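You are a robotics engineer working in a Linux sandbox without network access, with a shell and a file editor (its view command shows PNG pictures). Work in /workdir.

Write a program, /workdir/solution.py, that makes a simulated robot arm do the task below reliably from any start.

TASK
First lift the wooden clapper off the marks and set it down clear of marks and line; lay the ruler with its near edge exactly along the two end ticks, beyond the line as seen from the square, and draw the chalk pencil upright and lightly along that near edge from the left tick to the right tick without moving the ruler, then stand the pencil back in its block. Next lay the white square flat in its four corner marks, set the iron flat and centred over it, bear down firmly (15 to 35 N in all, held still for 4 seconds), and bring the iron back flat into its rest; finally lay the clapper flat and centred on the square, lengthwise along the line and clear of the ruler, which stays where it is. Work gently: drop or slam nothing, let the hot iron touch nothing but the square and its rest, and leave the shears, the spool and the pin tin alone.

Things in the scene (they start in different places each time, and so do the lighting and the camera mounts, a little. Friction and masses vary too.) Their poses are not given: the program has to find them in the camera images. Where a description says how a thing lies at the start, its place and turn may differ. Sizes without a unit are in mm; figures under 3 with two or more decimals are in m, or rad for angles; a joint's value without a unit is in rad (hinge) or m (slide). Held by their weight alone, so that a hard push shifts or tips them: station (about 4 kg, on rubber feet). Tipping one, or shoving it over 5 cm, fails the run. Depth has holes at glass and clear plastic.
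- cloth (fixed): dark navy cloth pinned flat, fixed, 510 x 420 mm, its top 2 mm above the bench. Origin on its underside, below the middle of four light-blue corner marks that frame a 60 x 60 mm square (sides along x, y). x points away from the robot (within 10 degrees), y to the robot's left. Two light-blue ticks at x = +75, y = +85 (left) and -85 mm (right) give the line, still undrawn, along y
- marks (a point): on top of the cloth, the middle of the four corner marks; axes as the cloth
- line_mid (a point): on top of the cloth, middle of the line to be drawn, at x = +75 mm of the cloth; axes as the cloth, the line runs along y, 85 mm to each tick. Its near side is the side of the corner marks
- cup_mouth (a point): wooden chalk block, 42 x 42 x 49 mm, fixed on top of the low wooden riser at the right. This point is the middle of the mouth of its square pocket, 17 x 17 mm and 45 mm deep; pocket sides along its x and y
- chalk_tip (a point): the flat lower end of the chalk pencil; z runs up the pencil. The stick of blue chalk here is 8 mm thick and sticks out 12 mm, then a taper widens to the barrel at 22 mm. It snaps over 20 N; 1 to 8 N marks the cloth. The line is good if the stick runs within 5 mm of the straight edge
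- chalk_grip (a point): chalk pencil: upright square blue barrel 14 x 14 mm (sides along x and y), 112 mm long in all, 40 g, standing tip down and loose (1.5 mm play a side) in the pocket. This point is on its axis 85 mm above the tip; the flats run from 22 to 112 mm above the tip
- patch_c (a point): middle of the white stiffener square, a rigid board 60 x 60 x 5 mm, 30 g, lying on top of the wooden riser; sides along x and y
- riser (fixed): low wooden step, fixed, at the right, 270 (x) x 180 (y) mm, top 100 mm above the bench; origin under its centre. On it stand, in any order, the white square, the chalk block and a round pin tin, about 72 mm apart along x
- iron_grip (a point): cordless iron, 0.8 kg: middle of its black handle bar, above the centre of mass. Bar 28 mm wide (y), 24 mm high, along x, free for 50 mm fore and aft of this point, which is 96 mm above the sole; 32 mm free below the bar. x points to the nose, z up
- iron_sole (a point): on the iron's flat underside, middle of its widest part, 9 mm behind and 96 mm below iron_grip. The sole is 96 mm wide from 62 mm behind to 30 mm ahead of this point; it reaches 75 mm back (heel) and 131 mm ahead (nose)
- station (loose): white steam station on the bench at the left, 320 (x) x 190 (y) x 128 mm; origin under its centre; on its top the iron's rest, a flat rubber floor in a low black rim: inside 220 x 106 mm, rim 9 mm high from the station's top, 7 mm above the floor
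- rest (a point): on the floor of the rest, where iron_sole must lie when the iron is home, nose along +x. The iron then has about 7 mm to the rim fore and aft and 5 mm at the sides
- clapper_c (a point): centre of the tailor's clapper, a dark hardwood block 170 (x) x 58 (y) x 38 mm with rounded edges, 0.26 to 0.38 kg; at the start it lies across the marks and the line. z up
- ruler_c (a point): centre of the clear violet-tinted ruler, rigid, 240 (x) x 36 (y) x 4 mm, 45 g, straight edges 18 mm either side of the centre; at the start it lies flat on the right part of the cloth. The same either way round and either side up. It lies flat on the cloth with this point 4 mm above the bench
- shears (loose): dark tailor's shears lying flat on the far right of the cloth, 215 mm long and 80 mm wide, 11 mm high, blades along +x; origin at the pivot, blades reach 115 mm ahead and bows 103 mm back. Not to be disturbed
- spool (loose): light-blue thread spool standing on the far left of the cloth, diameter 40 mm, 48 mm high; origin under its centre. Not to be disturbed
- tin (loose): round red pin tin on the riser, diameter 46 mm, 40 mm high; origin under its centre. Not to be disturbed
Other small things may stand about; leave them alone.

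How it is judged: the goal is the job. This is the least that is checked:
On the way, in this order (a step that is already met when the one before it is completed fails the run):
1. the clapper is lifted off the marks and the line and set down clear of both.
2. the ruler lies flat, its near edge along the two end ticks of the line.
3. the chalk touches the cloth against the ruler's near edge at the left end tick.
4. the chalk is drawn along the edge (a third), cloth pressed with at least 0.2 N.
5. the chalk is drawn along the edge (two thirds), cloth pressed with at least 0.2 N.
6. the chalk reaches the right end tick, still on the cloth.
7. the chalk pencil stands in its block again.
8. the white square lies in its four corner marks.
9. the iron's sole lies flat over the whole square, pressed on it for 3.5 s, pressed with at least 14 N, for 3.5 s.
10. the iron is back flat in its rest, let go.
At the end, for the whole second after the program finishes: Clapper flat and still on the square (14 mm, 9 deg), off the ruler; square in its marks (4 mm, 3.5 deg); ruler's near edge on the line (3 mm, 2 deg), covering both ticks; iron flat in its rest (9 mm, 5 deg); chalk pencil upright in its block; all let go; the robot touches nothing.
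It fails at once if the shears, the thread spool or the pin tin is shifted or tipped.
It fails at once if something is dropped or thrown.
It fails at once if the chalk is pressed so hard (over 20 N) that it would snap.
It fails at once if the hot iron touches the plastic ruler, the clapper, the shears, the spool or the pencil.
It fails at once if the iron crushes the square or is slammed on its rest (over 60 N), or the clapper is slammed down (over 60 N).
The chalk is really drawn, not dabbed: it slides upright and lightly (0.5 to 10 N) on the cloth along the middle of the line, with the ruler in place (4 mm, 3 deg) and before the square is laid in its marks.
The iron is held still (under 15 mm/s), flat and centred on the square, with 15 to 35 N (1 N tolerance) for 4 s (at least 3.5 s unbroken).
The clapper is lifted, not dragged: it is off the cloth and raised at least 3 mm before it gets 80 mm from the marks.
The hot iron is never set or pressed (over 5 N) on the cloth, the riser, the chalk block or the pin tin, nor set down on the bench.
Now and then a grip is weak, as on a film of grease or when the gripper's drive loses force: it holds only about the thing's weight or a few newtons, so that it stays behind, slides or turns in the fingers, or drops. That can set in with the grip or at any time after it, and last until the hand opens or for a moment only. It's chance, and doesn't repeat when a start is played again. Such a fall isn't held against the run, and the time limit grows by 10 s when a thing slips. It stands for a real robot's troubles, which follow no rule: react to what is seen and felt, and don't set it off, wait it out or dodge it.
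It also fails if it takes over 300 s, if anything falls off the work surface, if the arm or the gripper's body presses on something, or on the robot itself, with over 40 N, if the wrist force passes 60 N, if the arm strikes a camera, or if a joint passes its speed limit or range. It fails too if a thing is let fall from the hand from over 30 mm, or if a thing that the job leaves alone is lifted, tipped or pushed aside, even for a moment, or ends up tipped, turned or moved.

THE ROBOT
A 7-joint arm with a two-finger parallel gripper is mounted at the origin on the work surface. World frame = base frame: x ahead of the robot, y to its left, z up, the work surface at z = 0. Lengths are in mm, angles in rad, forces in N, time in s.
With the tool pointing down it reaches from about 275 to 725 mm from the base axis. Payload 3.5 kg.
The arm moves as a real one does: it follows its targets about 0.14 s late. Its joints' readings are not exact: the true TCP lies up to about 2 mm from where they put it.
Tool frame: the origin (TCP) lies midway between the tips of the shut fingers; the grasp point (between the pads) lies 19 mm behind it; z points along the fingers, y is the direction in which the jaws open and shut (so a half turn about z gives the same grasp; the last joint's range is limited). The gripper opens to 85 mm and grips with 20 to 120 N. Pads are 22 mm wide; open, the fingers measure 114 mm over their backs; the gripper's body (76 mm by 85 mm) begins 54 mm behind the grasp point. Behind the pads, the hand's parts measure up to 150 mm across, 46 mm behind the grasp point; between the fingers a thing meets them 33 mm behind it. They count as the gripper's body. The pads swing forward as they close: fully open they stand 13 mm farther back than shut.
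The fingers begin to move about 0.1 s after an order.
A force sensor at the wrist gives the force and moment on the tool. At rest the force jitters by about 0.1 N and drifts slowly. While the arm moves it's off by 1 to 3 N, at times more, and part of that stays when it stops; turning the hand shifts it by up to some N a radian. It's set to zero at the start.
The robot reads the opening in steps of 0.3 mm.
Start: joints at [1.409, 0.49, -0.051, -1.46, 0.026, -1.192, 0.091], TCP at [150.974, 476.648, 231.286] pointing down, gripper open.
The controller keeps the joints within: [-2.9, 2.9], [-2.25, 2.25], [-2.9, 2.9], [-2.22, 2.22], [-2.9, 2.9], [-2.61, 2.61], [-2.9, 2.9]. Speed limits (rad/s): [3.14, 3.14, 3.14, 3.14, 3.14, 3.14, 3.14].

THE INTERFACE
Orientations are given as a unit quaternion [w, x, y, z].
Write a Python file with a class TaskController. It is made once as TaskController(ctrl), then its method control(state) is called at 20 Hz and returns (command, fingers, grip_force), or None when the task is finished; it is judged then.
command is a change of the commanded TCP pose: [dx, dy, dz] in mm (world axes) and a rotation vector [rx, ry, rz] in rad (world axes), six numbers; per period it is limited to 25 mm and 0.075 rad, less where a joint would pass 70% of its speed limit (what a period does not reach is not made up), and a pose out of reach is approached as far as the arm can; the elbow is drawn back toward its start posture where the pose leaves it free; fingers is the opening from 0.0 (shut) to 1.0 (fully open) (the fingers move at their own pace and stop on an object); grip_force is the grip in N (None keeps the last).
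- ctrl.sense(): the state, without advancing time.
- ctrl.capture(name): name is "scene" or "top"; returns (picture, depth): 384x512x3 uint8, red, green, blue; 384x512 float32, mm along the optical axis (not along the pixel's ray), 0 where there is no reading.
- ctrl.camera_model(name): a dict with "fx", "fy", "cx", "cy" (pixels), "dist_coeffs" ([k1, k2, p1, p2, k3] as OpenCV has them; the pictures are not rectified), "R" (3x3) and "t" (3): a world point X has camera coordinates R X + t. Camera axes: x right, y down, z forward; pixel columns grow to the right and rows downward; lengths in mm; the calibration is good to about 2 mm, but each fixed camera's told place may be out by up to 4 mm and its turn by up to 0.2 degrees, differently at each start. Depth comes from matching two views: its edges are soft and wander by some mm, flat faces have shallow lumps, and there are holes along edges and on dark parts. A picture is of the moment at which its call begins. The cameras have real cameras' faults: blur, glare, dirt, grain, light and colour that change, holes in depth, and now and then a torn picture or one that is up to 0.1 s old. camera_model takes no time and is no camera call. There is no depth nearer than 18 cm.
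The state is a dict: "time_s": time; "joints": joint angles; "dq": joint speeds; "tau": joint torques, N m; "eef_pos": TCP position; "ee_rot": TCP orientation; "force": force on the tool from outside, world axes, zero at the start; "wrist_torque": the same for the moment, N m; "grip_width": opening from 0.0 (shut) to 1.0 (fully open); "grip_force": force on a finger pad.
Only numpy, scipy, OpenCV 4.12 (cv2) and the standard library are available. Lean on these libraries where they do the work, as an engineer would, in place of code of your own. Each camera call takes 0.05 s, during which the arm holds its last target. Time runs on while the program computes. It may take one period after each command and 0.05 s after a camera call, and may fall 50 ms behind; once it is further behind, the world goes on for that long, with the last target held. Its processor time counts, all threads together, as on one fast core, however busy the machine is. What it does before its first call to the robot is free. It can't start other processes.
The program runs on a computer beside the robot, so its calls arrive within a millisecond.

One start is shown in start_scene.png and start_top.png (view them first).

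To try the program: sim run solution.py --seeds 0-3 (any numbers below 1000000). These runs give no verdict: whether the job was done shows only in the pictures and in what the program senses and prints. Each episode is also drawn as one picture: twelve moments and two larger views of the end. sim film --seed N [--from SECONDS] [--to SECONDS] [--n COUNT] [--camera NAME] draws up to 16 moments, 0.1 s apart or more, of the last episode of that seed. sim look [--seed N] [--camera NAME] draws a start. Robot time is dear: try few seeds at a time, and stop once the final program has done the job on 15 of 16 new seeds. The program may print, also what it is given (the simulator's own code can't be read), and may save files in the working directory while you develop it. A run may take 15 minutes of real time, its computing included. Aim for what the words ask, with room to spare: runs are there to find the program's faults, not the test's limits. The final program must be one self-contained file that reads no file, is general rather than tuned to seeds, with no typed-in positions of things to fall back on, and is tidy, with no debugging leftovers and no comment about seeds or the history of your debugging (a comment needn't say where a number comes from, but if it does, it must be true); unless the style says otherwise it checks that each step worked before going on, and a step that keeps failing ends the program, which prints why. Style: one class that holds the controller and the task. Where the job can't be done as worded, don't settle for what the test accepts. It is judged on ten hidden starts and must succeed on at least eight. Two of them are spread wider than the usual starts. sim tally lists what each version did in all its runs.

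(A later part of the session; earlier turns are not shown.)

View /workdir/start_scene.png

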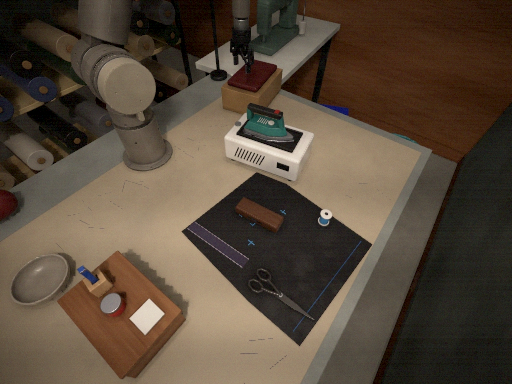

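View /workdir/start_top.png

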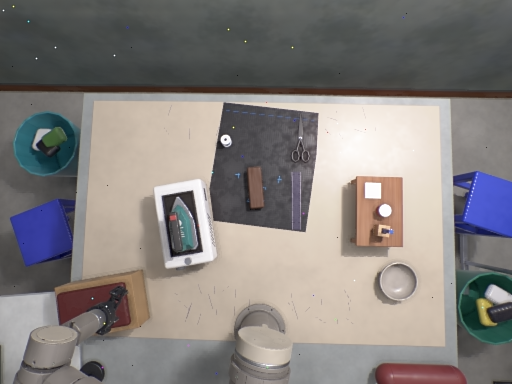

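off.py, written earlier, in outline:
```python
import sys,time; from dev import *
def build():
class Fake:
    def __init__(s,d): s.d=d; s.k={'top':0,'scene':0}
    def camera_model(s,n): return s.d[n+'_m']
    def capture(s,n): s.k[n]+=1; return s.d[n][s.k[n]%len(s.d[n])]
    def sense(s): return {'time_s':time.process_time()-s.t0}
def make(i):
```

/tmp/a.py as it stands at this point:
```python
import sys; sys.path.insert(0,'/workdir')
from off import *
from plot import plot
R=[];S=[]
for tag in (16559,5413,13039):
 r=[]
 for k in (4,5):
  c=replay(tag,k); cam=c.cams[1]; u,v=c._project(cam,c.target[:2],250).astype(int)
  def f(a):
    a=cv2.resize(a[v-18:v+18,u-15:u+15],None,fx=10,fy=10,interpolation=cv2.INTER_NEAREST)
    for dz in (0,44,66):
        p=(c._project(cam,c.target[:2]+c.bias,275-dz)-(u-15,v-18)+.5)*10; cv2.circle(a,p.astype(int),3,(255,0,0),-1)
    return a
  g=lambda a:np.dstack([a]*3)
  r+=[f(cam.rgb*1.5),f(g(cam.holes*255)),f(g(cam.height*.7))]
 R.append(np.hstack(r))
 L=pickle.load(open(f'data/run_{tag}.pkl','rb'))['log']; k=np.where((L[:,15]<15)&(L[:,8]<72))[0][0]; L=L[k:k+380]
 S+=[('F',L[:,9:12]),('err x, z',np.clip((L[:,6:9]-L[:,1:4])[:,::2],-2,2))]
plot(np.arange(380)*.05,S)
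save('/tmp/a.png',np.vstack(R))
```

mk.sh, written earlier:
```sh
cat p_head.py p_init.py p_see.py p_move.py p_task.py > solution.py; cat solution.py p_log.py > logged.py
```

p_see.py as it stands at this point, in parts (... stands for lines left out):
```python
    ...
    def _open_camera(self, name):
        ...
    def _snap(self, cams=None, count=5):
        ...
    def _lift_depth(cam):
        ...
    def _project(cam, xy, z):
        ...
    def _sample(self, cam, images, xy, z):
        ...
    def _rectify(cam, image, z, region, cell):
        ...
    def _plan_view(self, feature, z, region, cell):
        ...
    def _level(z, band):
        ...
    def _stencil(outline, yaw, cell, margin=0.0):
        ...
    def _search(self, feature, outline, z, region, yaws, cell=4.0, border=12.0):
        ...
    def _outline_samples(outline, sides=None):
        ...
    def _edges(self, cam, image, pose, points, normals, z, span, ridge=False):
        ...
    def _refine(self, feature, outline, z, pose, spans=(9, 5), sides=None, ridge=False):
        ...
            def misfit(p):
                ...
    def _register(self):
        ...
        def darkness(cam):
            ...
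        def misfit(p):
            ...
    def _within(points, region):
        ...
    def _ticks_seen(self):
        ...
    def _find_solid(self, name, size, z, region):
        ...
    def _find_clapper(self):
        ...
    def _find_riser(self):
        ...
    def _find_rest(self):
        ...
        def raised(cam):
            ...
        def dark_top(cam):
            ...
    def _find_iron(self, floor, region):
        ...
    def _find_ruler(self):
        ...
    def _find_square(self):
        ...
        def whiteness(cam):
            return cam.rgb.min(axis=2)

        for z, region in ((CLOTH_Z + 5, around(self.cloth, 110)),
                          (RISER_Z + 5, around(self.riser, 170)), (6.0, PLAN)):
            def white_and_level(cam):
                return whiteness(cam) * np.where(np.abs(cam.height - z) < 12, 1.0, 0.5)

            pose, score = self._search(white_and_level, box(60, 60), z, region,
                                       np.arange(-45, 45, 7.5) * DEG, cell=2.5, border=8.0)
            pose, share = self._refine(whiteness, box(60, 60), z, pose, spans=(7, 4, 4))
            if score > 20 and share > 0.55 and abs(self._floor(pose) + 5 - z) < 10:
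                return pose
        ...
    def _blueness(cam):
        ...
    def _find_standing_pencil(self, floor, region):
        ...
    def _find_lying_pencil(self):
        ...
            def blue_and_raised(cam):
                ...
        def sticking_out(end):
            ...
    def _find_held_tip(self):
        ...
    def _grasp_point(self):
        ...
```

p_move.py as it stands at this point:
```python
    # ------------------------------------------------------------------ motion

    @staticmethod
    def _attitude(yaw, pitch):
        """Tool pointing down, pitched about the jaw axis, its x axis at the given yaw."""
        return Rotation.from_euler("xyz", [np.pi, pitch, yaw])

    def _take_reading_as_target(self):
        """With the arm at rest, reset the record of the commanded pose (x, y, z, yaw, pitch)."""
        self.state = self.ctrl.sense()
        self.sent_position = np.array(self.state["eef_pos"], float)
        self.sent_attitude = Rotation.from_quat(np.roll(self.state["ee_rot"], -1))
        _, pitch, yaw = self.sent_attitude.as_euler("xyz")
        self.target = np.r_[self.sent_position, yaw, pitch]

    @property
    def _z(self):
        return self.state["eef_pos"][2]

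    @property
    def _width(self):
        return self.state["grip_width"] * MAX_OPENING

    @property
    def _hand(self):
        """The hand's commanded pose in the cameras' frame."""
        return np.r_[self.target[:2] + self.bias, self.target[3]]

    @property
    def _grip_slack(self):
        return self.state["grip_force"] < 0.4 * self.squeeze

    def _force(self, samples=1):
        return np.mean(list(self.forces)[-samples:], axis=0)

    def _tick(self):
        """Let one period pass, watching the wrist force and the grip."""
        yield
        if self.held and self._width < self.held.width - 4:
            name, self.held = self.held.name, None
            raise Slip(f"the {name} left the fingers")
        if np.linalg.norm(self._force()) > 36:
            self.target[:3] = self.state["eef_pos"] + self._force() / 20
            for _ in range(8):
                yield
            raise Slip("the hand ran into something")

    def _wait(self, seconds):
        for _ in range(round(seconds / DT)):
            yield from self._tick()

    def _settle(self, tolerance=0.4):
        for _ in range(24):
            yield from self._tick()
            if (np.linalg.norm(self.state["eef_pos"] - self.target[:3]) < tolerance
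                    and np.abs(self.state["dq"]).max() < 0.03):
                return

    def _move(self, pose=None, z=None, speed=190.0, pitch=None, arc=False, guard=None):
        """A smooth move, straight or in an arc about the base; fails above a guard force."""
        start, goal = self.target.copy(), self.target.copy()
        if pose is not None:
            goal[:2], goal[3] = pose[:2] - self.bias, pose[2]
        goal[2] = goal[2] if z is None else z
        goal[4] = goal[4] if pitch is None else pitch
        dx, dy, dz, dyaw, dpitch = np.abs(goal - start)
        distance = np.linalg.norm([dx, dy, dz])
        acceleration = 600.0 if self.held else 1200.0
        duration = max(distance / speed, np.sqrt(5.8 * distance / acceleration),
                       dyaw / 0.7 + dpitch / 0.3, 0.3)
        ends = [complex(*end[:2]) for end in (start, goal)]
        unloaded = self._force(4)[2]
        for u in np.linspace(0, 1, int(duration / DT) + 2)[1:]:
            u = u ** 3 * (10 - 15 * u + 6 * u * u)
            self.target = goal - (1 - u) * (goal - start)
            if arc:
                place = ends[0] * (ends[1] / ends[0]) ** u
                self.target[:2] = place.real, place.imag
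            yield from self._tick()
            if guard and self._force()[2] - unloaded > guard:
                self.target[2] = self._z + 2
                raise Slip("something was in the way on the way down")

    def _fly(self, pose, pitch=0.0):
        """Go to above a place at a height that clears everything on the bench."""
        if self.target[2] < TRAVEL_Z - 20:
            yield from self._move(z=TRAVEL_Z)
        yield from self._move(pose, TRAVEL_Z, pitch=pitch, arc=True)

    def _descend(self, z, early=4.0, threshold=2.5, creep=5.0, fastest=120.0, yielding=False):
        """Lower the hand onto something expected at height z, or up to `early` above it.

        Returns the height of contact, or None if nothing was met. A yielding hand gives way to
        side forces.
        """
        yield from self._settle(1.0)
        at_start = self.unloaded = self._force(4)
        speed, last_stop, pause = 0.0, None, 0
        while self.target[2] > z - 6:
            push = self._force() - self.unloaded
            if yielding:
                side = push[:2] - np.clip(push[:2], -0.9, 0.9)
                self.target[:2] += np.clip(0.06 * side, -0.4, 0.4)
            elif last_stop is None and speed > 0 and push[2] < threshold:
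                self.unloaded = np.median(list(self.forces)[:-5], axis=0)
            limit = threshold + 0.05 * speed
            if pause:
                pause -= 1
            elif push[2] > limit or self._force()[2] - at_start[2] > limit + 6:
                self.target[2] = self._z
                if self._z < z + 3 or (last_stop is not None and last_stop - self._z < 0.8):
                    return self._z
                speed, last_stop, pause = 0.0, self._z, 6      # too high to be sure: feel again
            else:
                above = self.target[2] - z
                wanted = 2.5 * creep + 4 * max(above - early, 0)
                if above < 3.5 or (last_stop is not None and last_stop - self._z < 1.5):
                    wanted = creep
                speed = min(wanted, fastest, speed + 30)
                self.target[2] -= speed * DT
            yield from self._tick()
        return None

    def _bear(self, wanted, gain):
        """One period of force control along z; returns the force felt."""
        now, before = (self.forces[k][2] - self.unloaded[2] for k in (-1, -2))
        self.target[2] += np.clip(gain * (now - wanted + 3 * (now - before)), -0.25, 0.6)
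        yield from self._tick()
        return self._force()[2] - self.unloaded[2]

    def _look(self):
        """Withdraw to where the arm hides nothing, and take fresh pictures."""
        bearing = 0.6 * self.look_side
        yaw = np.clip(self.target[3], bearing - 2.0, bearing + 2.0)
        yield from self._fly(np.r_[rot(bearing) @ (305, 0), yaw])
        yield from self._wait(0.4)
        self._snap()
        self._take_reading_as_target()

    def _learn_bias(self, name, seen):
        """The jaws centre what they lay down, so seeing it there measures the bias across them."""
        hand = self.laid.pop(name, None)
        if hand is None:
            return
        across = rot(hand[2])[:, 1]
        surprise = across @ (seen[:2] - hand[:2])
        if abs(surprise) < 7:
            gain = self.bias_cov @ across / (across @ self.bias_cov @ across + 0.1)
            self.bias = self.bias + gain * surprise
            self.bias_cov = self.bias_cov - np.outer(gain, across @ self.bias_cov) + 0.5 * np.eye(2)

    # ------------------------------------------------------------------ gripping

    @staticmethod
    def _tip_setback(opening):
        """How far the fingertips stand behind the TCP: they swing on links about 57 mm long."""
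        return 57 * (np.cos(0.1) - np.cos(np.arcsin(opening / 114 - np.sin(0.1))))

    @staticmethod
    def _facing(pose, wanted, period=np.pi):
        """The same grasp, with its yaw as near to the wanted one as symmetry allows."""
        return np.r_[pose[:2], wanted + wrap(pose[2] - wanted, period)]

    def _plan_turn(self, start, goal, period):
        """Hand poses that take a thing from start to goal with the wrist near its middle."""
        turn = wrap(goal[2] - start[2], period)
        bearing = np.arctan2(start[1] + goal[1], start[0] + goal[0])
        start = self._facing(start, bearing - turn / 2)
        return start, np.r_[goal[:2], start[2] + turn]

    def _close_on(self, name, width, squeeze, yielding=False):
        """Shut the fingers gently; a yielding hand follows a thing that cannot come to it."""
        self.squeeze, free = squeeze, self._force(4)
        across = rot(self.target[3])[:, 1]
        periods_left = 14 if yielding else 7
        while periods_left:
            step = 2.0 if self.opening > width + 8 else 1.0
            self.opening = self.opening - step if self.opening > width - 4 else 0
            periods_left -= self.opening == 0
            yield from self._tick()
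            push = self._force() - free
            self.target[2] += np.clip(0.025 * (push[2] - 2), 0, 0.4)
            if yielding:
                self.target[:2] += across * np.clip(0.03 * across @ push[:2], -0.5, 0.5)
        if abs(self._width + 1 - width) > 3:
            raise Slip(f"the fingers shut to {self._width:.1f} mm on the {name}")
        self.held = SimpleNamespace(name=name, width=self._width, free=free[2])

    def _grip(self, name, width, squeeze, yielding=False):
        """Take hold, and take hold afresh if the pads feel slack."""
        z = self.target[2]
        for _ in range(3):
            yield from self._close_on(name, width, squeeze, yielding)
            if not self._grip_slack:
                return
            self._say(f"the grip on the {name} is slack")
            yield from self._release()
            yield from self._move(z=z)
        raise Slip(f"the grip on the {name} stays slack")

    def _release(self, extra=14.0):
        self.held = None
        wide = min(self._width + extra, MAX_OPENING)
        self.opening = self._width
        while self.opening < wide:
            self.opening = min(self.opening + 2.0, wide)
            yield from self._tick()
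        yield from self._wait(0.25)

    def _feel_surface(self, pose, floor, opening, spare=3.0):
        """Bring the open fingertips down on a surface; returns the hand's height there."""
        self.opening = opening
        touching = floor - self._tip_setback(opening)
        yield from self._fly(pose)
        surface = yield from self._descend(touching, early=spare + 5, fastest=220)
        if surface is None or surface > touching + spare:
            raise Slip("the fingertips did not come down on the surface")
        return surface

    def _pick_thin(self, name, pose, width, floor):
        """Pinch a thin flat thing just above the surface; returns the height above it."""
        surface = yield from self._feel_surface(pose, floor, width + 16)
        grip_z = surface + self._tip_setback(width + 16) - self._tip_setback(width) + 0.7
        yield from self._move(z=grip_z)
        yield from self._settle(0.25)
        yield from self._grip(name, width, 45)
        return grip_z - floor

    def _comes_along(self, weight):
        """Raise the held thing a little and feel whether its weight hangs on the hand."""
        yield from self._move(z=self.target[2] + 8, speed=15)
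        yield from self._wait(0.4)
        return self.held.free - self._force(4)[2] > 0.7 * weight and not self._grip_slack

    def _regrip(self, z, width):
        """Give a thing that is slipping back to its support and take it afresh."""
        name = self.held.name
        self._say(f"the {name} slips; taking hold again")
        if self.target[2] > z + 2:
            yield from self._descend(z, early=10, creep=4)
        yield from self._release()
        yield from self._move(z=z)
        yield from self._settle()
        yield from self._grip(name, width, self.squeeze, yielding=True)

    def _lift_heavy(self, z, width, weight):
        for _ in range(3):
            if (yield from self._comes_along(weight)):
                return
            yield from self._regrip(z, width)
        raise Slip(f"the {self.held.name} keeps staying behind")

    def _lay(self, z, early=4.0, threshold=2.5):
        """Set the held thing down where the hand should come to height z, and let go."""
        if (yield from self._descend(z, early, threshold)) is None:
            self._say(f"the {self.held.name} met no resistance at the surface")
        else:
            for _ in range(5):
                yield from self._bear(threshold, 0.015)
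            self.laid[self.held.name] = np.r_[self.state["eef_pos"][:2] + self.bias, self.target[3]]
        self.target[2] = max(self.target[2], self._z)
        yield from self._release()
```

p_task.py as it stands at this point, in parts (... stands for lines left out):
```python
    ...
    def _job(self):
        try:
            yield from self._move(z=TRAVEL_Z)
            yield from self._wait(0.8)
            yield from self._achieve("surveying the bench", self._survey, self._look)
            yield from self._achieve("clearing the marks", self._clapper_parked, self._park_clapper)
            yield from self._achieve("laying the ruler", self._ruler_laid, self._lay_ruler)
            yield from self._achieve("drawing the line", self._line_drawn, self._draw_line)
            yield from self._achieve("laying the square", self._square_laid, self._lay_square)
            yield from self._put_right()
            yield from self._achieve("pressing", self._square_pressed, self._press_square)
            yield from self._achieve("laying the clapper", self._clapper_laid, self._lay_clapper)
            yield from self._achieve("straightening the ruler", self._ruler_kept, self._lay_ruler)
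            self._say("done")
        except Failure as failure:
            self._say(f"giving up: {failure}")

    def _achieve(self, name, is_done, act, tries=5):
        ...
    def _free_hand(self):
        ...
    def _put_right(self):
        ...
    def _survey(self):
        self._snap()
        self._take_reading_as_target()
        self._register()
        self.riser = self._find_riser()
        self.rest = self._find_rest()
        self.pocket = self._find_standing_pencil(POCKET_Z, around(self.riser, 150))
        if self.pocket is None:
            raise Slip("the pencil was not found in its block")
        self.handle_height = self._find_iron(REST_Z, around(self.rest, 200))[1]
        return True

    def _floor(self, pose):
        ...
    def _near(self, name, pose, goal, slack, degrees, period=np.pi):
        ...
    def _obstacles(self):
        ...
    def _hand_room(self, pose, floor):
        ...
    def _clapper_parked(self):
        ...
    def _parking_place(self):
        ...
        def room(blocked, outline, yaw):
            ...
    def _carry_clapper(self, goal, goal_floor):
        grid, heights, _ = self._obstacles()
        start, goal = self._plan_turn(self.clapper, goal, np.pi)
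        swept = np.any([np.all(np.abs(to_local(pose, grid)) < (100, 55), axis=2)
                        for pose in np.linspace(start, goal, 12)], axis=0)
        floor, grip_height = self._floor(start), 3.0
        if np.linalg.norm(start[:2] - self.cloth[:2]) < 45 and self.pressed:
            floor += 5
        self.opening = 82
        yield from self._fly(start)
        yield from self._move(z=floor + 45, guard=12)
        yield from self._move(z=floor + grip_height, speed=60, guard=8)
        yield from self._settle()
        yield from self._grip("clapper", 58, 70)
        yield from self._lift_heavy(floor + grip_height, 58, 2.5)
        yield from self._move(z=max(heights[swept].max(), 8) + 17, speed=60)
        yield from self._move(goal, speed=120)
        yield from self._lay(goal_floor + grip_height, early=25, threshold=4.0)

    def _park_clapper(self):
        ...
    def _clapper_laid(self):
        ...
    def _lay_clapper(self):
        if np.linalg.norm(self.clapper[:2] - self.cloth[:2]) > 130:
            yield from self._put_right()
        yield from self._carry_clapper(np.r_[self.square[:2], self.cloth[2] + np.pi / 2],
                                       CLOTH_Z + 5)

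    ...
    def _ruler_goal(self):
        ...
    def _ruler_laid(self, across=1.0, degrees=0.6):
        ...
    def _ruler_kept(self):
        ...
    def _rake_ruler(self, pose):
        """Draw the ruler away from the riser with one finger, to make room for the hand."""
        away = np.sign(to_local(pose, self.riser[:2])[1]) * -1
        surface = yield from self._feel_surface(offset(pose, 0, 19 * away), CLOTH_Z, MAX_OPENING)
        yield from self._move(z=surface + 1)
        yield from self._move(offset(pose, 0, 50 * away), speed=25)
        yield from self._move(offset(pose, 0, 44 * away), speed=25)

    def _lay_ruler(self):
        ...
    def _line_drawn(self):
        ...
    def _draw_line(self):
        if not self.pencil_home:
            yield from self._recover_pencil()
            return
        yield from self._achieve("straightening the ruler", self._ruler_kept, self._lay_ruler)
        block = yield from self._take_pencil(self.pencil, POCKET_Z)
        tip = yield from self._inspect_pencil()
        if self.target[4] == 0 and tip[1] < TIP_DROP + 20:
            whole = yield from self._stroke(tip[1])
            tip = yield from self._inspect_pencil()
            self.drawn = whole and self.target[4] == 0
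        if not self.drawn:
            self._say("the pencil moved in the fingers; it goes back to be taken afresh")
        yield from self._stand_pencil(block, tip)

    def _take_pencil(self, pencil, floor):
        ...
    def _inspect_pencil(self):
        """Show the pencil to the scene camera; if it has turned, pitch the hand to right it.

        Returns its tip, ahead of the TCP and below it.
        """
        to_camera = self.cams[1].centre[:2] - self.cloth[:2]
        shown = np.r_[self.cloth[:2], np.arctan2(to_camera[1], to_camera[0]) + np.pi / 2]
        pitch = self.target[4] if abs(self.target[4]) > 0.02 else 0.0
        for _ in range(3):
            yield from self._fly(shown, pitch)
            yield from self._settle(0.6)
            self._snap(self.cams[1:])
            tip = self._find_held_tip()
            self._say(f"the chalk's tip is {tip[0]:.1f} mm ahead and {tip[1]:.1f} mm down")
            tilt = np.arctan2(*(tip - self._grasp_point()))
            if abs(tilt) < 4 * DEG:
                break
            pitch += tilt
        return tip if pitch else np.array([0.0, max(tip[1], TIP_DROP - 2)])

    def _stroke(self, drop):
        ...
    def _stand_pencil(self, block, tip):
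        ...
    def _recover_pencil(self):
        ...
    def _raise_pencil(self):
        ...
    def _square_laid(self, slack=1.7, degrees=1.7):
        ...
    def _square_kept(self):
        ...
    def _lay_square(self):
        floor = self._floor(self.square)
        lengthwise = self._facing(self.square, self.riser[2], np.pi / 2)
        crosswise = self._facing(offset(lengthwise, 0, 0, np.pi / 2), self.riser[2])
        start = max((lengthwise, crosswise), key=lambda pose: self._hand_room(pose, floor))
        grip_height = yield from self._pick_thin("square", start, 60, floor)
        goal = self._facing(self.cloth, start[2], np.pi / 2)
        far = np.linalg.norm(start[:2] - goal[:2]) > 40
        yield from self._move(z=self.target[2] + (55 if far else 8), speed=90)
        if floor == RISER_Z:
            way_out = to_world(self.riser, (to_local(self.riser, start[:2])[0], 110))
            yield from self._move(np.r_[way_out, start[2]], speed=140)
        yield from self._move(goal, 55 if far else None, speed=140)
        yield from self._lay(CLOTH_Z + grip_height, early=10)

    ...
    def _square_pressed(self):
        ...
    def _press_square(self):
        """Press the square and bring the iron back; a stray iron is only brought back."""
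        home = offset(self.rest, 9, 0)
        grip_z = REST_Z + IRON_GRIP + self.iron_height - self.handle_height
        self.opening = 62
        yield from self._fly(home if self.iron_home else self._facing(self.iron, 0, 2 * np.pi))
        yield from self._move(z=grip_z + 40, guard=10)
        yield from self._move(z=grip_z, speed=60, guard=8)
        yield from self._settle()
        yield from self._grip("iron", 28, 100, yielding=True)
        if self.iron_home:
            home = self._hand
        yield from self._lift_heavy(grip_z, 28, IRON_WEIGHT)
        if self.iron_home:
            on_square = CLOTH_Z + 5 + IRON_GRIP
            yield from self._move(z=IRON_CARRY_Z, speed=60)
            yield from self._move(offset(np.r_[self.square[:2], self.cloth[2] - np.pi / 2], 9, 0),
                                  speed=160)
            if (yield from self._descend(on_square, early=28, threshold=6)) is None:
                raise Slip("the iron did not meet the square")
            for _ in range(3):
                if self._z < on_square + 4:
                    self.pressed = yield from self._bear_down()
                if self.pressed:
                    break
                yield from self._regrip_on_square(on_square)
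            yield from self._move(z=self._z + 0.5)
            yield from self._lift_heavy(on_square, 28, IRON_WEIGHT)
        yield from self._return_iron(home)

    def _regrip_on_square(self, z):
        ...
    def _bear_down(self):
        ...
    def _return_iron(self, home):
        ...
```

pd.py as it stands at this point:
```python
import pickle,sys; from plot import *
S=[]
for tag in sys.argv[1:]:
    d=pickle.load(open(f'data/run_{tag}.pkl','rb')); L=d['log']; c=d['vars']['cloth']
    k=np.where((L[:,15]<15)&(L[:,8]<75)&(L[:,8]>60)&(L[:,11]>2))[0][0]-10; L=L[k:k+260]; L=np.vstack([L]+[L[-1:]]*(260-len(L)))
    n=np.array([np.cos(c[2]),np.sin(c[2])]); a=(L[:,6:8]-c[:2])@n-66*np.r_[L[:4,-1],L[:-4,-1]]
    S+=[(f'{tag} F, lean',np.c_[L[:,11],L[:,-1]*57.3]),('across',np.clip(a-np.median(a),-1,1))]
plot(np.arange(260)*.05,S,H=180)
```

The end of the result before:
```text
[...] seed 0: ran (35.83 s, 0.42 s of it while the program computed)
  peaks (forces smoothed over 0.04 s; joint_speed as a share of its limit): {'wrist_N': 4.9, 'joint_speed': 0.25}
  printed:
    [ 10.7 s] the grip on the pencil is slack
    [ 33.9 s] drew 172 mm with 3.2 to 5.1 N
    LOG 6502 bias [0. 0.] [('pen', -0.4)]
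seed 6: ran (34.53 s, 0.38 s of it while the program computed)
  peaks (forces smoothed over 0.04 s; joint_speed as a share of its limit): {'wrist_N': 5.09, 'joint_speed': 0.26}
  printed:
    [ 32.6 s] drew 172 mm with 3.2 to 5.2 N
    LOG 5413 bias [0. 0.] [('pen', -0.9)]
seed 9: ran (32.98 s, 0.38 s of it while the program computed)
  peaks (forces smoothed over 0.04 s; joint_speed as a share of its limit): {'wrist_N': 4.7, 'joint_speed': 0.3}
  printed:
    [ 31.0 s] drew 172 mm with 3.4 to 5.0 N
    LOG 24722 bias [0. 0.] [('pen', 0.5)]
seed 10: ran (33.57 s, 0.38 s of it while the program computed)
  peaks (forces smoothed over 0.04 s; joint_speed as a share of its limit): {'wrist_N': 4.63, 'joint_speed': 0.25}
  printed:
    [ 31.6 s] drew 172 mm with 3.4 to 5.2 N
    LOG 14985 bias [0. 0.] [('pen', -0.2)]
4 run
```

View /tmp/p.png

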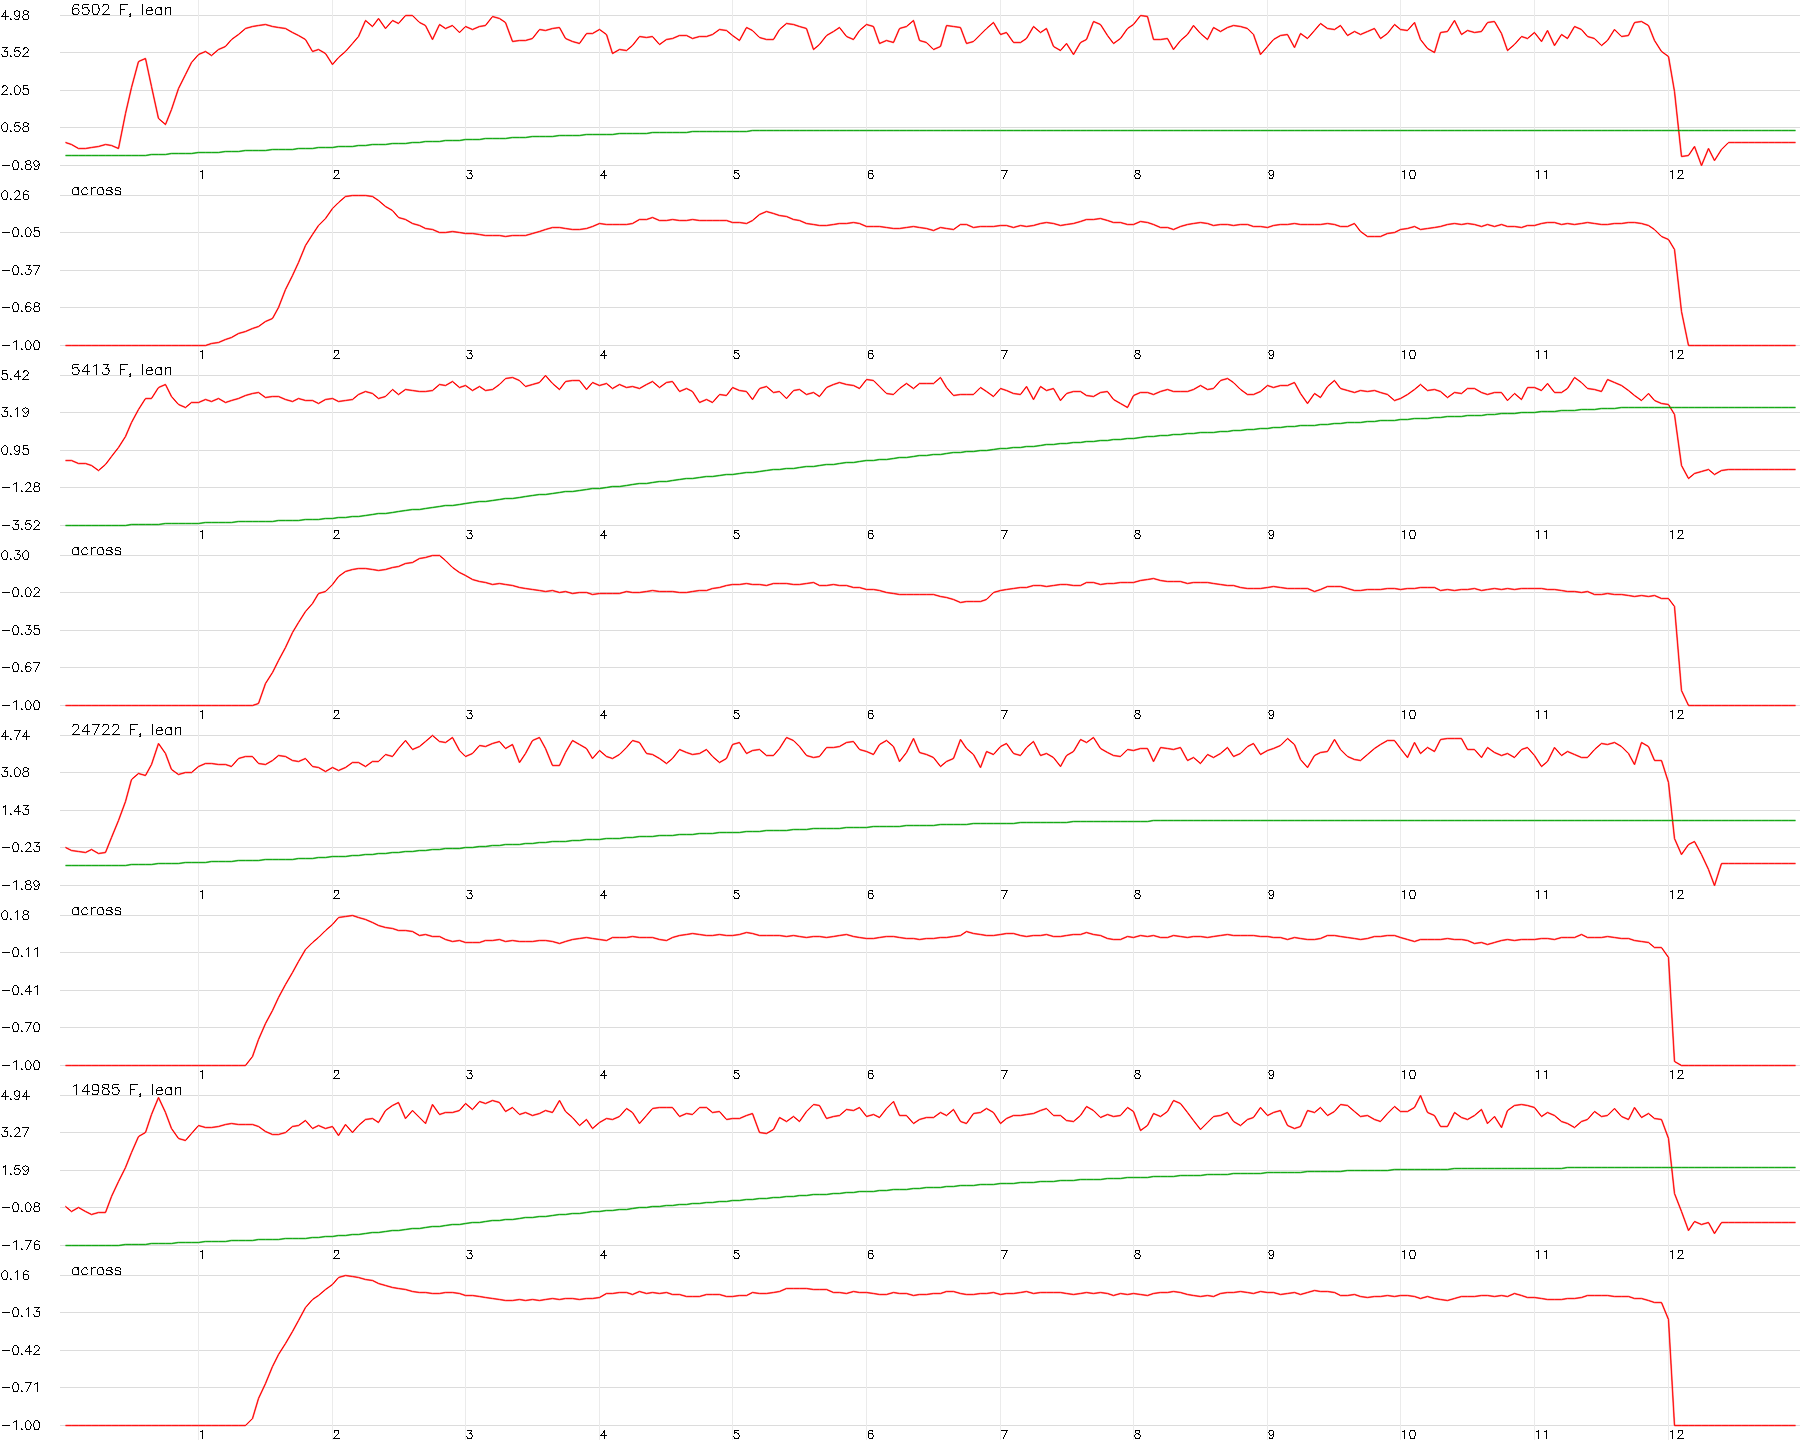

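```bash
cd /workdir; sed -i 's/CHALK_GAP = 1.2 /CHALK_GAP = 1.0 /' p_head.py; sh mk.sh; python3 -c "
import pickle,numpy as np
L=pickle.load(open('data/run_6502.pkl','rb'))['log']; k=(L[:,0]>9.8)&(L[:,0]<13); print(L[k][:,16].round(0), L[k][::4,15].round(1))"
cat > p_inj.py <<'E'

_B3=TaskController
class TaskController(_B3):
    todo=None; hold=0
    def control(self,st):
        if self.todo is None:
            r=np.random.default_rng(self.tag); self.todo={'square':r.uniform(1.2,3.2),'iron':r.uniform(3.0,6.0),'clapper':r.uniform(2,3.2)}; print(self.todo); self.t0=None
        r=super().control(st)
        if r is None: return r
        if not self.held: self.t0=None
        elif self.t0 is None: self.t0=st['time_s']
        elif st['time_s']-self.t0>self.todo.get(self.held.name,1e9):
            print('   DROP',self.held.name,st['eef_pos'].round()); del self.todo[self.held.name]; self.hold=5; self.w=self.held.width+4
        if self.hold: self.hold-=1; return r[0],self.w/85,r[2]
        return r
    def _ruler_laid(self,*a):
        self.ruler=self._find_ruler(); return True
    def _line_drawn(self): return True
E
cat logged.py p_inj.py > exp.py; sim run exp.py --seeds 20-22 | tee /tmp/o
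```

```text
[ 0.  0.  0. 27. 56. 59. 59. 59. 18.  3.  2.  2.  2.  2.  2.  2.  2.  2.
  2.  2.  2.  0.  0.  0.  0.  0.  0.  0.  0.  0.  0.  0.  0.  0.  0.  0.
  0.  0.  0.  0.  0.  0.  0.  0.  0.  0.  0.  0.  0. 26. 55. 59. 59. 59.
 59. 59. 59. 59. 59. 59. 59. 59. 59. 59.] [16.1 13.2 13.8 14.  14.  14.  21.8 28.1 28.1 28.1 24.2 18.2 14.  13.2
 13.2 13.2]
seed 20: ran (189.46 s, 2.51 s of it while the program computed)
  peaks (forces smoothed over 0.04 s; joint_speed as a share of its limit): {'wrist_N': 23.68, 'joint_speed': 0.67}
  printed:
    {'square': 2.7986024673500305, 'iron': 4.383529565717554, 'clapper': 3.0011282252481504}
    [  1.9 s] clearing the marks
       DROP clapper [ 313. -105.   25.]
       WEAK clapper 12.8167
       weak ends 13.0667
    [ 13.5 s] clearing the marks: the hand ran into something
    [ 19.3 s] laying the square
       DROP square [ 532. -256.  118.]
       WEAK square 32.8417
    [ 33.1 s] laying the square: the square left the fingers
       weak ends 33.1417
    [ 38.3 s] laying the square
    [ 44.8 s] laying the square: the fingertips did not come down on the surface
    [ 50.5 s] laying the square
    [ 57.0 s] laying the square: the fingertips did not come down on the surface
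    [ 62.7 s] laying the square
    [ 81.1 s] the square is off by 0.6, -2.3 mm and -0.2 deg
    [ 81.1 s] laying the square
    [ 97.4 s] the square is off by -0.0, 0.6 mm and 0.1 deg
    [ 97.4 s] the square is off by -0.0, 0.6 mm and 0.1 deg
    [ 97.4 s] the iron is off by 1.1, -3.2 mm and 0.1 deg
    [ 97.4 s] pressing
       DROP iron [ 488. -109.  240.]
       WEAK iron 106.5417
    [106.8 s] pressing: the iron left the fingers
       weak ends 106.8417
    [111.2 s] pressing
    [131.9 s] the iron is off by 3.9, -1.9 mm and -0.0 deg
    [131.9 s] pressing
    [152.1 s] pressed for 4.2 s with 19.9 to 30.4 N
    [169.8 s] the iron is off by 3.8, -2.0 mm and 0.1 deg
    [169.8 s] laying the clapper
    [169.8 s] the square is off by 1.1, 0.4 mm and 0.7 deg
    [187.9 s] the clapper is off by 1.7, -0.7 mm and 0.1 deg
    [187.9 s] done
    LOG 8400 bias [ 0.01 -1.71] [('cla', 31.0), ('-', 1.5), ('-', 4.4), ('-', 4.2), ('-', 0.6), ('squ', 0.5), ('-', 0.5), ('squ', 0.6), ('iro', -0.5), ('iro', -0.5), ('iro', -0.1), ('cla', 0.8)]
seed 21: ran (148.95 s, 2.6 s of it while the program computed)
  peaks (forces smoothed over 0.04 s; joint_speed as a share of its limit): {'wrist_N': 24.06, 'joint_speed': 0.64}
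  printed:
    {'square': 3.0230037081664016, 'iron': 4.541615018645333, 'clapper': 2.3234122760810427}
    [  1.9 s] clearing the marks
    [  9.0 s] the grip on the clapper is slack
       DROP clapper [428.  -4.  26.]
       WEAK clapper 13.5
       weak ends 13.75
    [ 19.8 s] laying the square
       DROP square [ 400. -211.  126.]
       WEAK square 31.8167
    [ 32.1 s] laying the square: the square left the fingers
       weak ends 32.1167
    [ 36.8 s] laying the square
    [ 55.9 s] the square is off by 1.2, -1.2 mm and -0.2 deg
    [ 55.9 s] the square is off by 1.2, -1.2 mm and -0.2 deg
    [ 55.9 s] the iron is off by 2.4, -2.2 mm and -0.5 deg
    [ 55.9 s] pressing
       DROP iron [510.  45. 240.]
       WEAK iron 65.975
    [ 66.3 s] pressing: the iron left the fingers
       weak ends 66.275
    [ 70.2 s] pressing
    [ 90.6 s] the iron is off by -4.0, -0.9 mm and -1.0 deg
    [ 90.6 s] pressing
    [111.2 s] pressed for 4.2 s with 19.4 to 30.4 N
    [129.4 s] the iron is off by -4.6, -1.1 mm and -0.6 deg
    [129.4 s] laying the clapper
    [129.4 s] the square is off by 0.7, -1.9 mm and 0.1 deg
    [147.3 s] the clapper is off by -4.1, -0.2 mm and 1.4 deg
    [147.3 s] done
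    LOG 6635 bias [-0.17 -1.33] [('cla', 20.6), ('-', 0.7), ('-', 2.3), ('squ', -1.2), ('iro', 1.8), ('iro', -0.5), ('iro', 0.4), ('cla', 0.8)]
seed 22: ran (165.67 s, 2.48 s of it while the program computed)
  peaks (forces smoothed over 0.04 s; joint_speed as a share of its limit): {'wrist_N': 23.67, 'joint_speed': 0.42}
  printed:
    {'square': 2.829335973710333, 'iron': 4.314675029486851, 'clapper': 2.6616393367074664}
    [  1.9 s] clearing the marks
       DROP clapper [422. -36.  27.]
       WEAK clapper 12.4167
       weak ends 12.6667
    [ 13.1 s] clearing the marks: the hand ran into something
    [ 19.8 s] laying the square
       DROP square [ 592. -119.   96.]
       WEAK square 32.475
    [ 32.8 s] laying the square: the square left the fingers
       weak ends 32.775
    [ 37.9 s] laying the square
    [ 55.8 s] the square is off by -0.1, -2.0 mm and -0.1 deg
    [ 55.8 s] laying the square
    [ 72.0 s] the square is off by -0.1, 0.2 mm and 0.6 deg
    [ 72.0 s] the square is off by -0.1, 0.2 mm and 0.6 deg
    [ 72.0 s] the iron is off by 1.0, -1.3 mm and -0.3 deg
    [ 72.0 s] pressing
       DROP iron [576. -31. 240.]
       WEAK iron 81.8333
    [ 82.1 s] pressing: the iron left the fingers
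       weak ends 82.1333
    [ 86.6 s] pressing
    [107.4 s] the iron is off by -0.4, -1.4 mm and -1.1 deg
    [107.4 s] pressing
    [128.6 s] pressed for 4.2 s with 19.5 to 30.2 N
    [147.0 s] the iron is off by -1.4, -2.1 mm and -1.0 deg
    [147.0 s] laying the clapper
    [147.0 s] the square is off by -1.5, -0.2 mm and -0.2 deg
    [164.1 s] the clapper is off by -3.0, 4.5 mm and -0.7 deg
    [164.1 s] done
    LOG 31500 bias [ 0.1  -2.15] [('cla', 33.0), ('-', 1.3), ('-', 0.7), ('squ', 0.4), ('-', 0.7), ('squ', 0.6), ('iro', 2.7), ('iro', -0.3), ('iro', 0.4), ('cla', 0.9)]
seed 20 drawn, picture: /workdir/pics/film_47_20.png
seed 21 drawn, picture: /workdir/pics/film_47_21.png
seed 22 drawn, picture: /workdir/pics/film_47_22.png
3 run
```

```bash
cd /workdir; cat > /tmp/a.py <<'E'
import sys,glob; sys.path.insert(0,'/workdir')
from off import *
for f in sorted(glob.glob('data/run_*.pkl')):
    tag=f[9:-4]; d=pickle.load(open(f,'rb')); L=d['log']
    k=(np.abs(L[:,15]-27)<1.5)&(L[:,16]>80)&(L[:,8]>225)
    if k.sum()>20:
        j=np.argmax(k); T0=L[j-70:j-55,12:15].mean(0); y=L[j,4]; T=L[j:j+15,12:15].mean(0)-T0
        print(tag,'com ahead mm',round((T[:2]@rot(y)[:,1])/7.85*1e3,1))
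    if len(d['snaps'])<4: continue
    for s in range(1,len(d['snaps'])-1,2):
        c=replay(tag,s)
        if np.hypot(*c.target[:2])>330: continue
        out=[]
        for z, region in ((7, around(c.cloth, 110)),(105, around(c.riser, 170)), (6.0, PLAN)):
            wh=lambda cam:cam.rgb.min(axis=2)
            pose, score = c._search(lambda cam:wh(cam)*np.where(np.abs(cam.height - z) < 12, 1.0, 0.5), box(60, 60), z, region,np.arange(-45, 45, 7.5) * DEG, cell=2.5, border=8.0)
            pose, share = c._refine(wh, box(60, 60), z, pose, spans=(7, 4, 4))
            st=[]
            for cam in c.cams:
                a=c._sample(cam,[cam.height],to_world(pose,c._outline_samples(box(36,36))[0]),z)[0]; b=c._sample(cam,[cam.height],to_world(pose,c._outline_samples(box(84,84))[0]),z)[0]
                st.append(np.median(a)-np.median(b))
            out.append(f'{score:4.0f} {share:.2f} {np.mean(st):5.1f} h{np.median(a)-z:4.0f}')
        print('  ',s,' | '.join(out))
E
python3 /tmp/a.py 2>&1 | head -120
```

```text
13039 com ahead mm -0.7
   1    3 0.45   0.5 h  -6 |  110 1.00   5.5 h  -0 |   36 0.25  -1.7 h  -6
   3    7 0.56  -1.4 h  -7 |  111 1.00   5.2 h  -0 |   36 0.25  -2.0 h  -5
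   7  123 1.00   5.3 h  -1 |    9 0.31  87.2 h  -6 |  123 1.00   5.4 h   0
   9  123 1.00   5.4 h  -1 |   10 0.40  26.7 h  -6 |  123 1.00   5.4 h   0
16559 com ahead mm -2.3
   1    7 0.44  -0.1 h  -7 |   97 0.95   5.7 h  -0 |   50 0.29  -0.8 h  -6
   3   13 0.23  -0.4 h  -7 |   97 0.95   5.5 h  -0 |   50 0.36  -1.0 h  -7
   7  137 1.00   5.6 h  -0 |   35 0.35  34.0 h  -6 |  137 1.00   5.6 h   1
   1    4 0.41   0.7 h  -5 |   85 0.86   5.5 h   0 |   49 0.36  -0.7 h  -7
   3   11 0.32   0.5 h  -5 |  105 0.86   5.5 h   0 |   49 0.34  -1.3 h  -8
20230 com ahead mm 0.1
   1    3 0.42   1.4 h  -5 |  107 1.00   5.6 h  -1 |   34 0.15  -1.9 h  -6
   5    8 0.44  -1.1 h  -7 |  108 1.00   5.9 h  -0 |   34 0.22  -1.4 h  -6
   7  122 1.00   4.9 h  -0 |   20 0.50  35.8 h  -5 |  120 1.00   4.9 h   1
20919 com ahead mm -3.6
   1    5 0.62   0.4 h  -5 |  118 0.90   4.7 h  -1 |   41 0.35  -4.8 h  -6
   3   11 0.53  -1.2 h  -7 |  118 0.91   4.7 h  -1 |   43 0.29  -1.5 h  -6
   7  134 1.00   5.1 h   0 |   20 0.40  65.6 h  -6 |  135 1.00   5.2 h   1
30467 com ahead mm 1.0
   1    4 0.50   0.7 h  -5 |   82 1.00   5.3 h  -1 |   35 0.28  -1.1 h  -6
   3   11 0.21  -1.0 h  -7 |   85 1.00   5.5 h  -1 |   36 0.29  -1.3 h  -6
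   7   91 0.96   5.9 h  -0 |   29 0.33  96.7 h  -6 |   90 0.91   5.9 h   1
   9   96 0.99   5.6 h  -0 |   25 0.24  74.7 h  -6 |   96 0.99   5.6 h   0
31500 com ahead mm 1.1
   1    5 0.54   0.3 h  -6 |  129 1.00   5.5 h  -0 |   41 0.38  -0.3 h  -5
   3  148 1.00   5.2 h  -0 |   17 0.44  -0.2 h  -6 |  146 1.00   5.2 h   1
   5   10 0.39  -1.1 h  -6 |   17 0.36   0.6 h  -6 |   41 0.27  -0.7 h  -6
   7  147 1.00   4.9 h  -1 |   16 0.43  78.4 h  -6 |  148 1.00   4.9 h   0
37095 com ahead mm -4.0
   1    3 0.46   0.5 h  -5 |  110 1.00   5.1 h  -1 |   34 0.42  -0.5 h  -6
   5    7 0.63  -1.2 h  -7 |  110 1.00   5.0 h  -1 |   34 0.38  -0.5 h  -6
   7  133 1.00   4.6 h  -1 |   26 0.29  55.5 h  -5 |  135 1.00   4.6 h  -0
6635 com ahead mm 1.4
   1    4 0.30  -0.8 h  -6 |   85 1.00   5.5 h  -0 |   30 0.29  -0.7 h  -7
   3   99 1.00   4.5 h  -1 |   13 0.46  96.3 h  -5 |  100 1.00   4.5 h  -0
   5  101 1.00   4.6 h  -1 |   14 0.29  79.2 h  -6 |  101 1.00   4.6 h   0
8400 com ahead mm -2.6
   1    3 0.40  -0.8 h  -6 |  103 0.91   4.5 h  -0 |   40 0.36  -0.9 h  -6
   3  104 1.00   5.3 h  -1 |   26 0.28   1.9 h  -6 |  134 1.00   5.3 h   0
   5  131 1.00   4.7 h  -2 |   26 0.47  34.6 h  -5 |  130 1.00   4.6 h  -1
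   7   10 0.24   2.5 h   1 |   25 0.34  11.9 h  -5 |   43 0.38  -1.2 h  -7
   9  130 1.00   4.0 h  -2 |   26 0.46  58.3 h  -6 |  130 1.00   3.9 h  -1
939 com ahead mm -1.9
   1    4 0.32  -0.5 h  -6 |  116 1.00   4.9 h  -1 |   55 0.28  -1.7 h  -6
   5   11 0.39  -0.2 h  -6 |  117 1.00   5.1 h  -1 |   54 0.26  -1.6 h  -6
   7  140 1.00   6.3 h   1 |   26 0.39  42.7 h  -5 |  142 1.00   6.3 h   2
```

```bash
cd /workdir; python3 - <<'E'
s=open('p_see.py').read()
s=s.replace('''                return whiteness(cam) * np.where(np.abs(cam.height - z) < 12, 1.0, 0.5)
''','''                return whiteness(cam) * np.interp(cam.height - z, (-5, -1, 7, 12), (0.5, 1, 1, 0.5))
''').replace('''            if score > 20 and share > 0.55 and abs(self._floor(pose) + 5 - z) < 10:
''','''            face = to_world(pose, self._outline_samples(box(36, 36))[0])
            height = np.median([self._sample(cam, [cam.height], face, z) for cam in self.cams])
            if score > 25 and share > 0.55 and 2.3 < height - self._floor(pose) < 16:
''')
open('p_see.py','w').write(s)

s=open('p_move.py').read()
s=s.replace('''        for _ in range(24):
            yield from self._tick()
            if (np.linalg.norm(self.state["eef_pos"] - self.target[:3]) < tolerance
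                    and np.abs(self.state["dq"]).max() < 0.03):
                return
''','''        """Wait for the arm to arrive; make up for commands that the controller cut short."""
        for _ in range(2):
            for _ in range(24):
                yield from self._tick()
                error = np.linalg.norm(self.state["eef_pos"] - self.target[:3])
                if error < tolerance and np.abs(self.state["dq"]).max() < 0.03:
                    return
            if error < 1.5 or self._force(4)[2] > 5:
                return
            goal = self.target
            self._take_reading_as_target()
            yield from self._move(np.r_[goal[:2] + self.bias, goal[3]], goal[2], 50, *goal[4:])
''')
open('p_move.py','w').write(s)

s=open('p_task.py').read()
s=s.replace('''            yield from self._put_right()
            yield from self._achieve("pressing"''','''            yield from self._achieve("pressing"''')
s=s.replace('''        self.handle_height = self._find_iron(REST_Z, around(self.rest, 200))[1]
''','''        self.iron_at_start, self.handle_height = self._find_iron(REST_Z, around(self.rest, 200))
''')
s=s.replace('''        yield from self._move(z=max(heights[swept].max(), 8) + 17, speed=60)
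        yield from self._move(goal, speed=120)
        yield from self._lay(goal_floor + grip_height, early=25, threshold=4.0)''','''        yield from self._move(z=max(heights[swept].max(), 12) + 22, speed=60)
        yield from self._move(goal, speed=120)
        yield from self._lay(goal_floor + grip_height, early=28, threshold=4.0)''')
s=s.replace('''        if self.target[4] == 0 and tip[1] < TIP_DROP + 20:''','''        if abs(self.target[4]) < DEG and tip[1] < TIP_DROP + 20 and not self._grip_slack:''').replace("whole and self.target[4] == 0","whole and abs(self.target[4]) < DEG").replace("abs(self.target[4]) > 0.02","abs(self.target[4]) > DEG")
s=s.replace('''        start = max((lengthwise, crosswise), key=lambda pose: self._hand_room(pose, floor))
''','''
        def merit(pose):
            fingers = np.abs(to_local(self.ruler, to_world(pose, [(0, 45), (0, -45)])))
            on_ruler = floor < RISER_Z and np.any(np.all(fingers < (132, 32), axis=1))
            return self._hand_room(pose, floor) - 15 * on_ruler

        start = max(lengthwise, crosswise, key=merit)
''')
s=s.replace('''        home = offset(self.rest, 9, 0)
        grip_z = REST_Z + IRON_GRIP + self.iron_height - self.handle_height
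        self.opening = 62
        yield from self._fly(home if self.iron_home else self._facing(self.iron, 0, 2 * np.pi))
''','''        home, start = offset(self.rest, 9, 0), self._facing(self.iron, 0, 2 * np.pi)
        grip_z = REST_Z + IRON_GRIP + self.iron_height - self.handle_height
        if self.iron_home:
            yield from self._put_right()
            crept = to_local(self.iron_at_start, self.iron[:2])[0]
            start = offset(home, crept if abs(crept) > 2.5 else 0, 0)
        self.opening = 62
        yield from self._fly(start)
''').replace('''        if self.iron_home:
            home = self._hand
        yield from self._lift_heavy(grip_z, 28, IRON_WEIGHT)''','''        if self.iron_home:
            home[:2] += self._hand[:2] - start[:2]
        yield from self._lift_heavy(grip_z, 28, IRON_WEIGHT)''')
s=s.replace("        away = np.sign(to_local(pose, self.riser[:2])[1]) * -1\n","        away = -np.sign(to_local(pose, self.riser[:2])[1])\n")
open('p_task.py','w').write(s)
s=open('p_move.py').read()
s=s.replace("surface = yield from self._feel_surface(pose, floor, width + 16)","surface = yield from self._feel_surface(pose, floor, width + 16, spare=5.5)")
open('p_move.py','w').write(s)
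E
sh mk.sh; python3 - <<'E'
from off import *
for tag in (939,20919,13039,8400):
    L=pickle.load(open(f'data/run_{tag}.pkl','rb'))['log']; dq=np.abs(np.diff(L[:,18:25],axis=0)/np.diff(L[:,0])[:,None]); k=dq.max(1).argmax()
    print(tag,L[k,0].round(1),dq[k].round(2),L[k,6:9].round(),'q4',L[:,21].min().round(2),L[:,21].max().round(2),L[L[:,21].argmax(),6:9].round(),'q7',L[:,24].min().round(2),L[:,24].max().round(2),'q6',L[:,23].max().round(2))
for i in range(20):
    c=make(i); c.riser=c._find_riser(); print(c._find_square()[:2].round(),end='')
for t,k in ((8400,3),(8400,5),(6635,3),(31500,3),(30467,7),(30467,9)): print(replay(t,k)._find_square().round(1))
E
```

```text
939 107.2 [0.51 0.21 2.05 0.29 1.67 0.1  0.23] [ 565. -404.  266.] q4 -2.19 -0.19 [ 565. -404.  266.] q7 -2.32 1.92 q6 -0.37
20919 21.5 [1.16 0.3  0.2  0.39 0.04 0.09 2.13] [363.  69. 275.] q4 -2.17 -0.87 [ 501. -366.  274.] q7 -2.15 2.18 q6 -0.32
13039 173.5 [0.54 0.06 0.16 0.05 0.03 0.   1.98] [298.  79. 275.] q4 -2.21 -0.92 [609.  76. 271.] q7 -2.2 1.89 q6 -0.3
8400 23.0 [0.63 0.07 2.1  0.18 1.66 0.27 0.08] [ 553. -431.  266.] q4 -2.12 -0.29 [ 553. -431.  266.] q7 -0.5 2.19 q6 -0.35
[ 516. -498.][ 624. -349.][ 591. -377.][ 414. -434.][ 413. -385.][ 360. -383.][ 388. -412.][ 499. -245.][ 400. -425.][ 516. -321.][ 452. -399.][ 419. -432.][ 564. -426.][ 351. -366.][ 350. -418.][ 542. -414.][ 647. -274.][ 423. -479.][ 540. -351.][ 469. -361.][ 518.1 -201.8   -0. ]
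[ 488.6 -104.8    0. ]
[ 5.108e+02  5.260e+01 -1.000e-01]
[576.5 -27.2   0. ]
[ 4.52e+02 -8.80e+01 -1.00e-01]
[ 4.518e+02 -8.500e+01 -1.000e-01]
```

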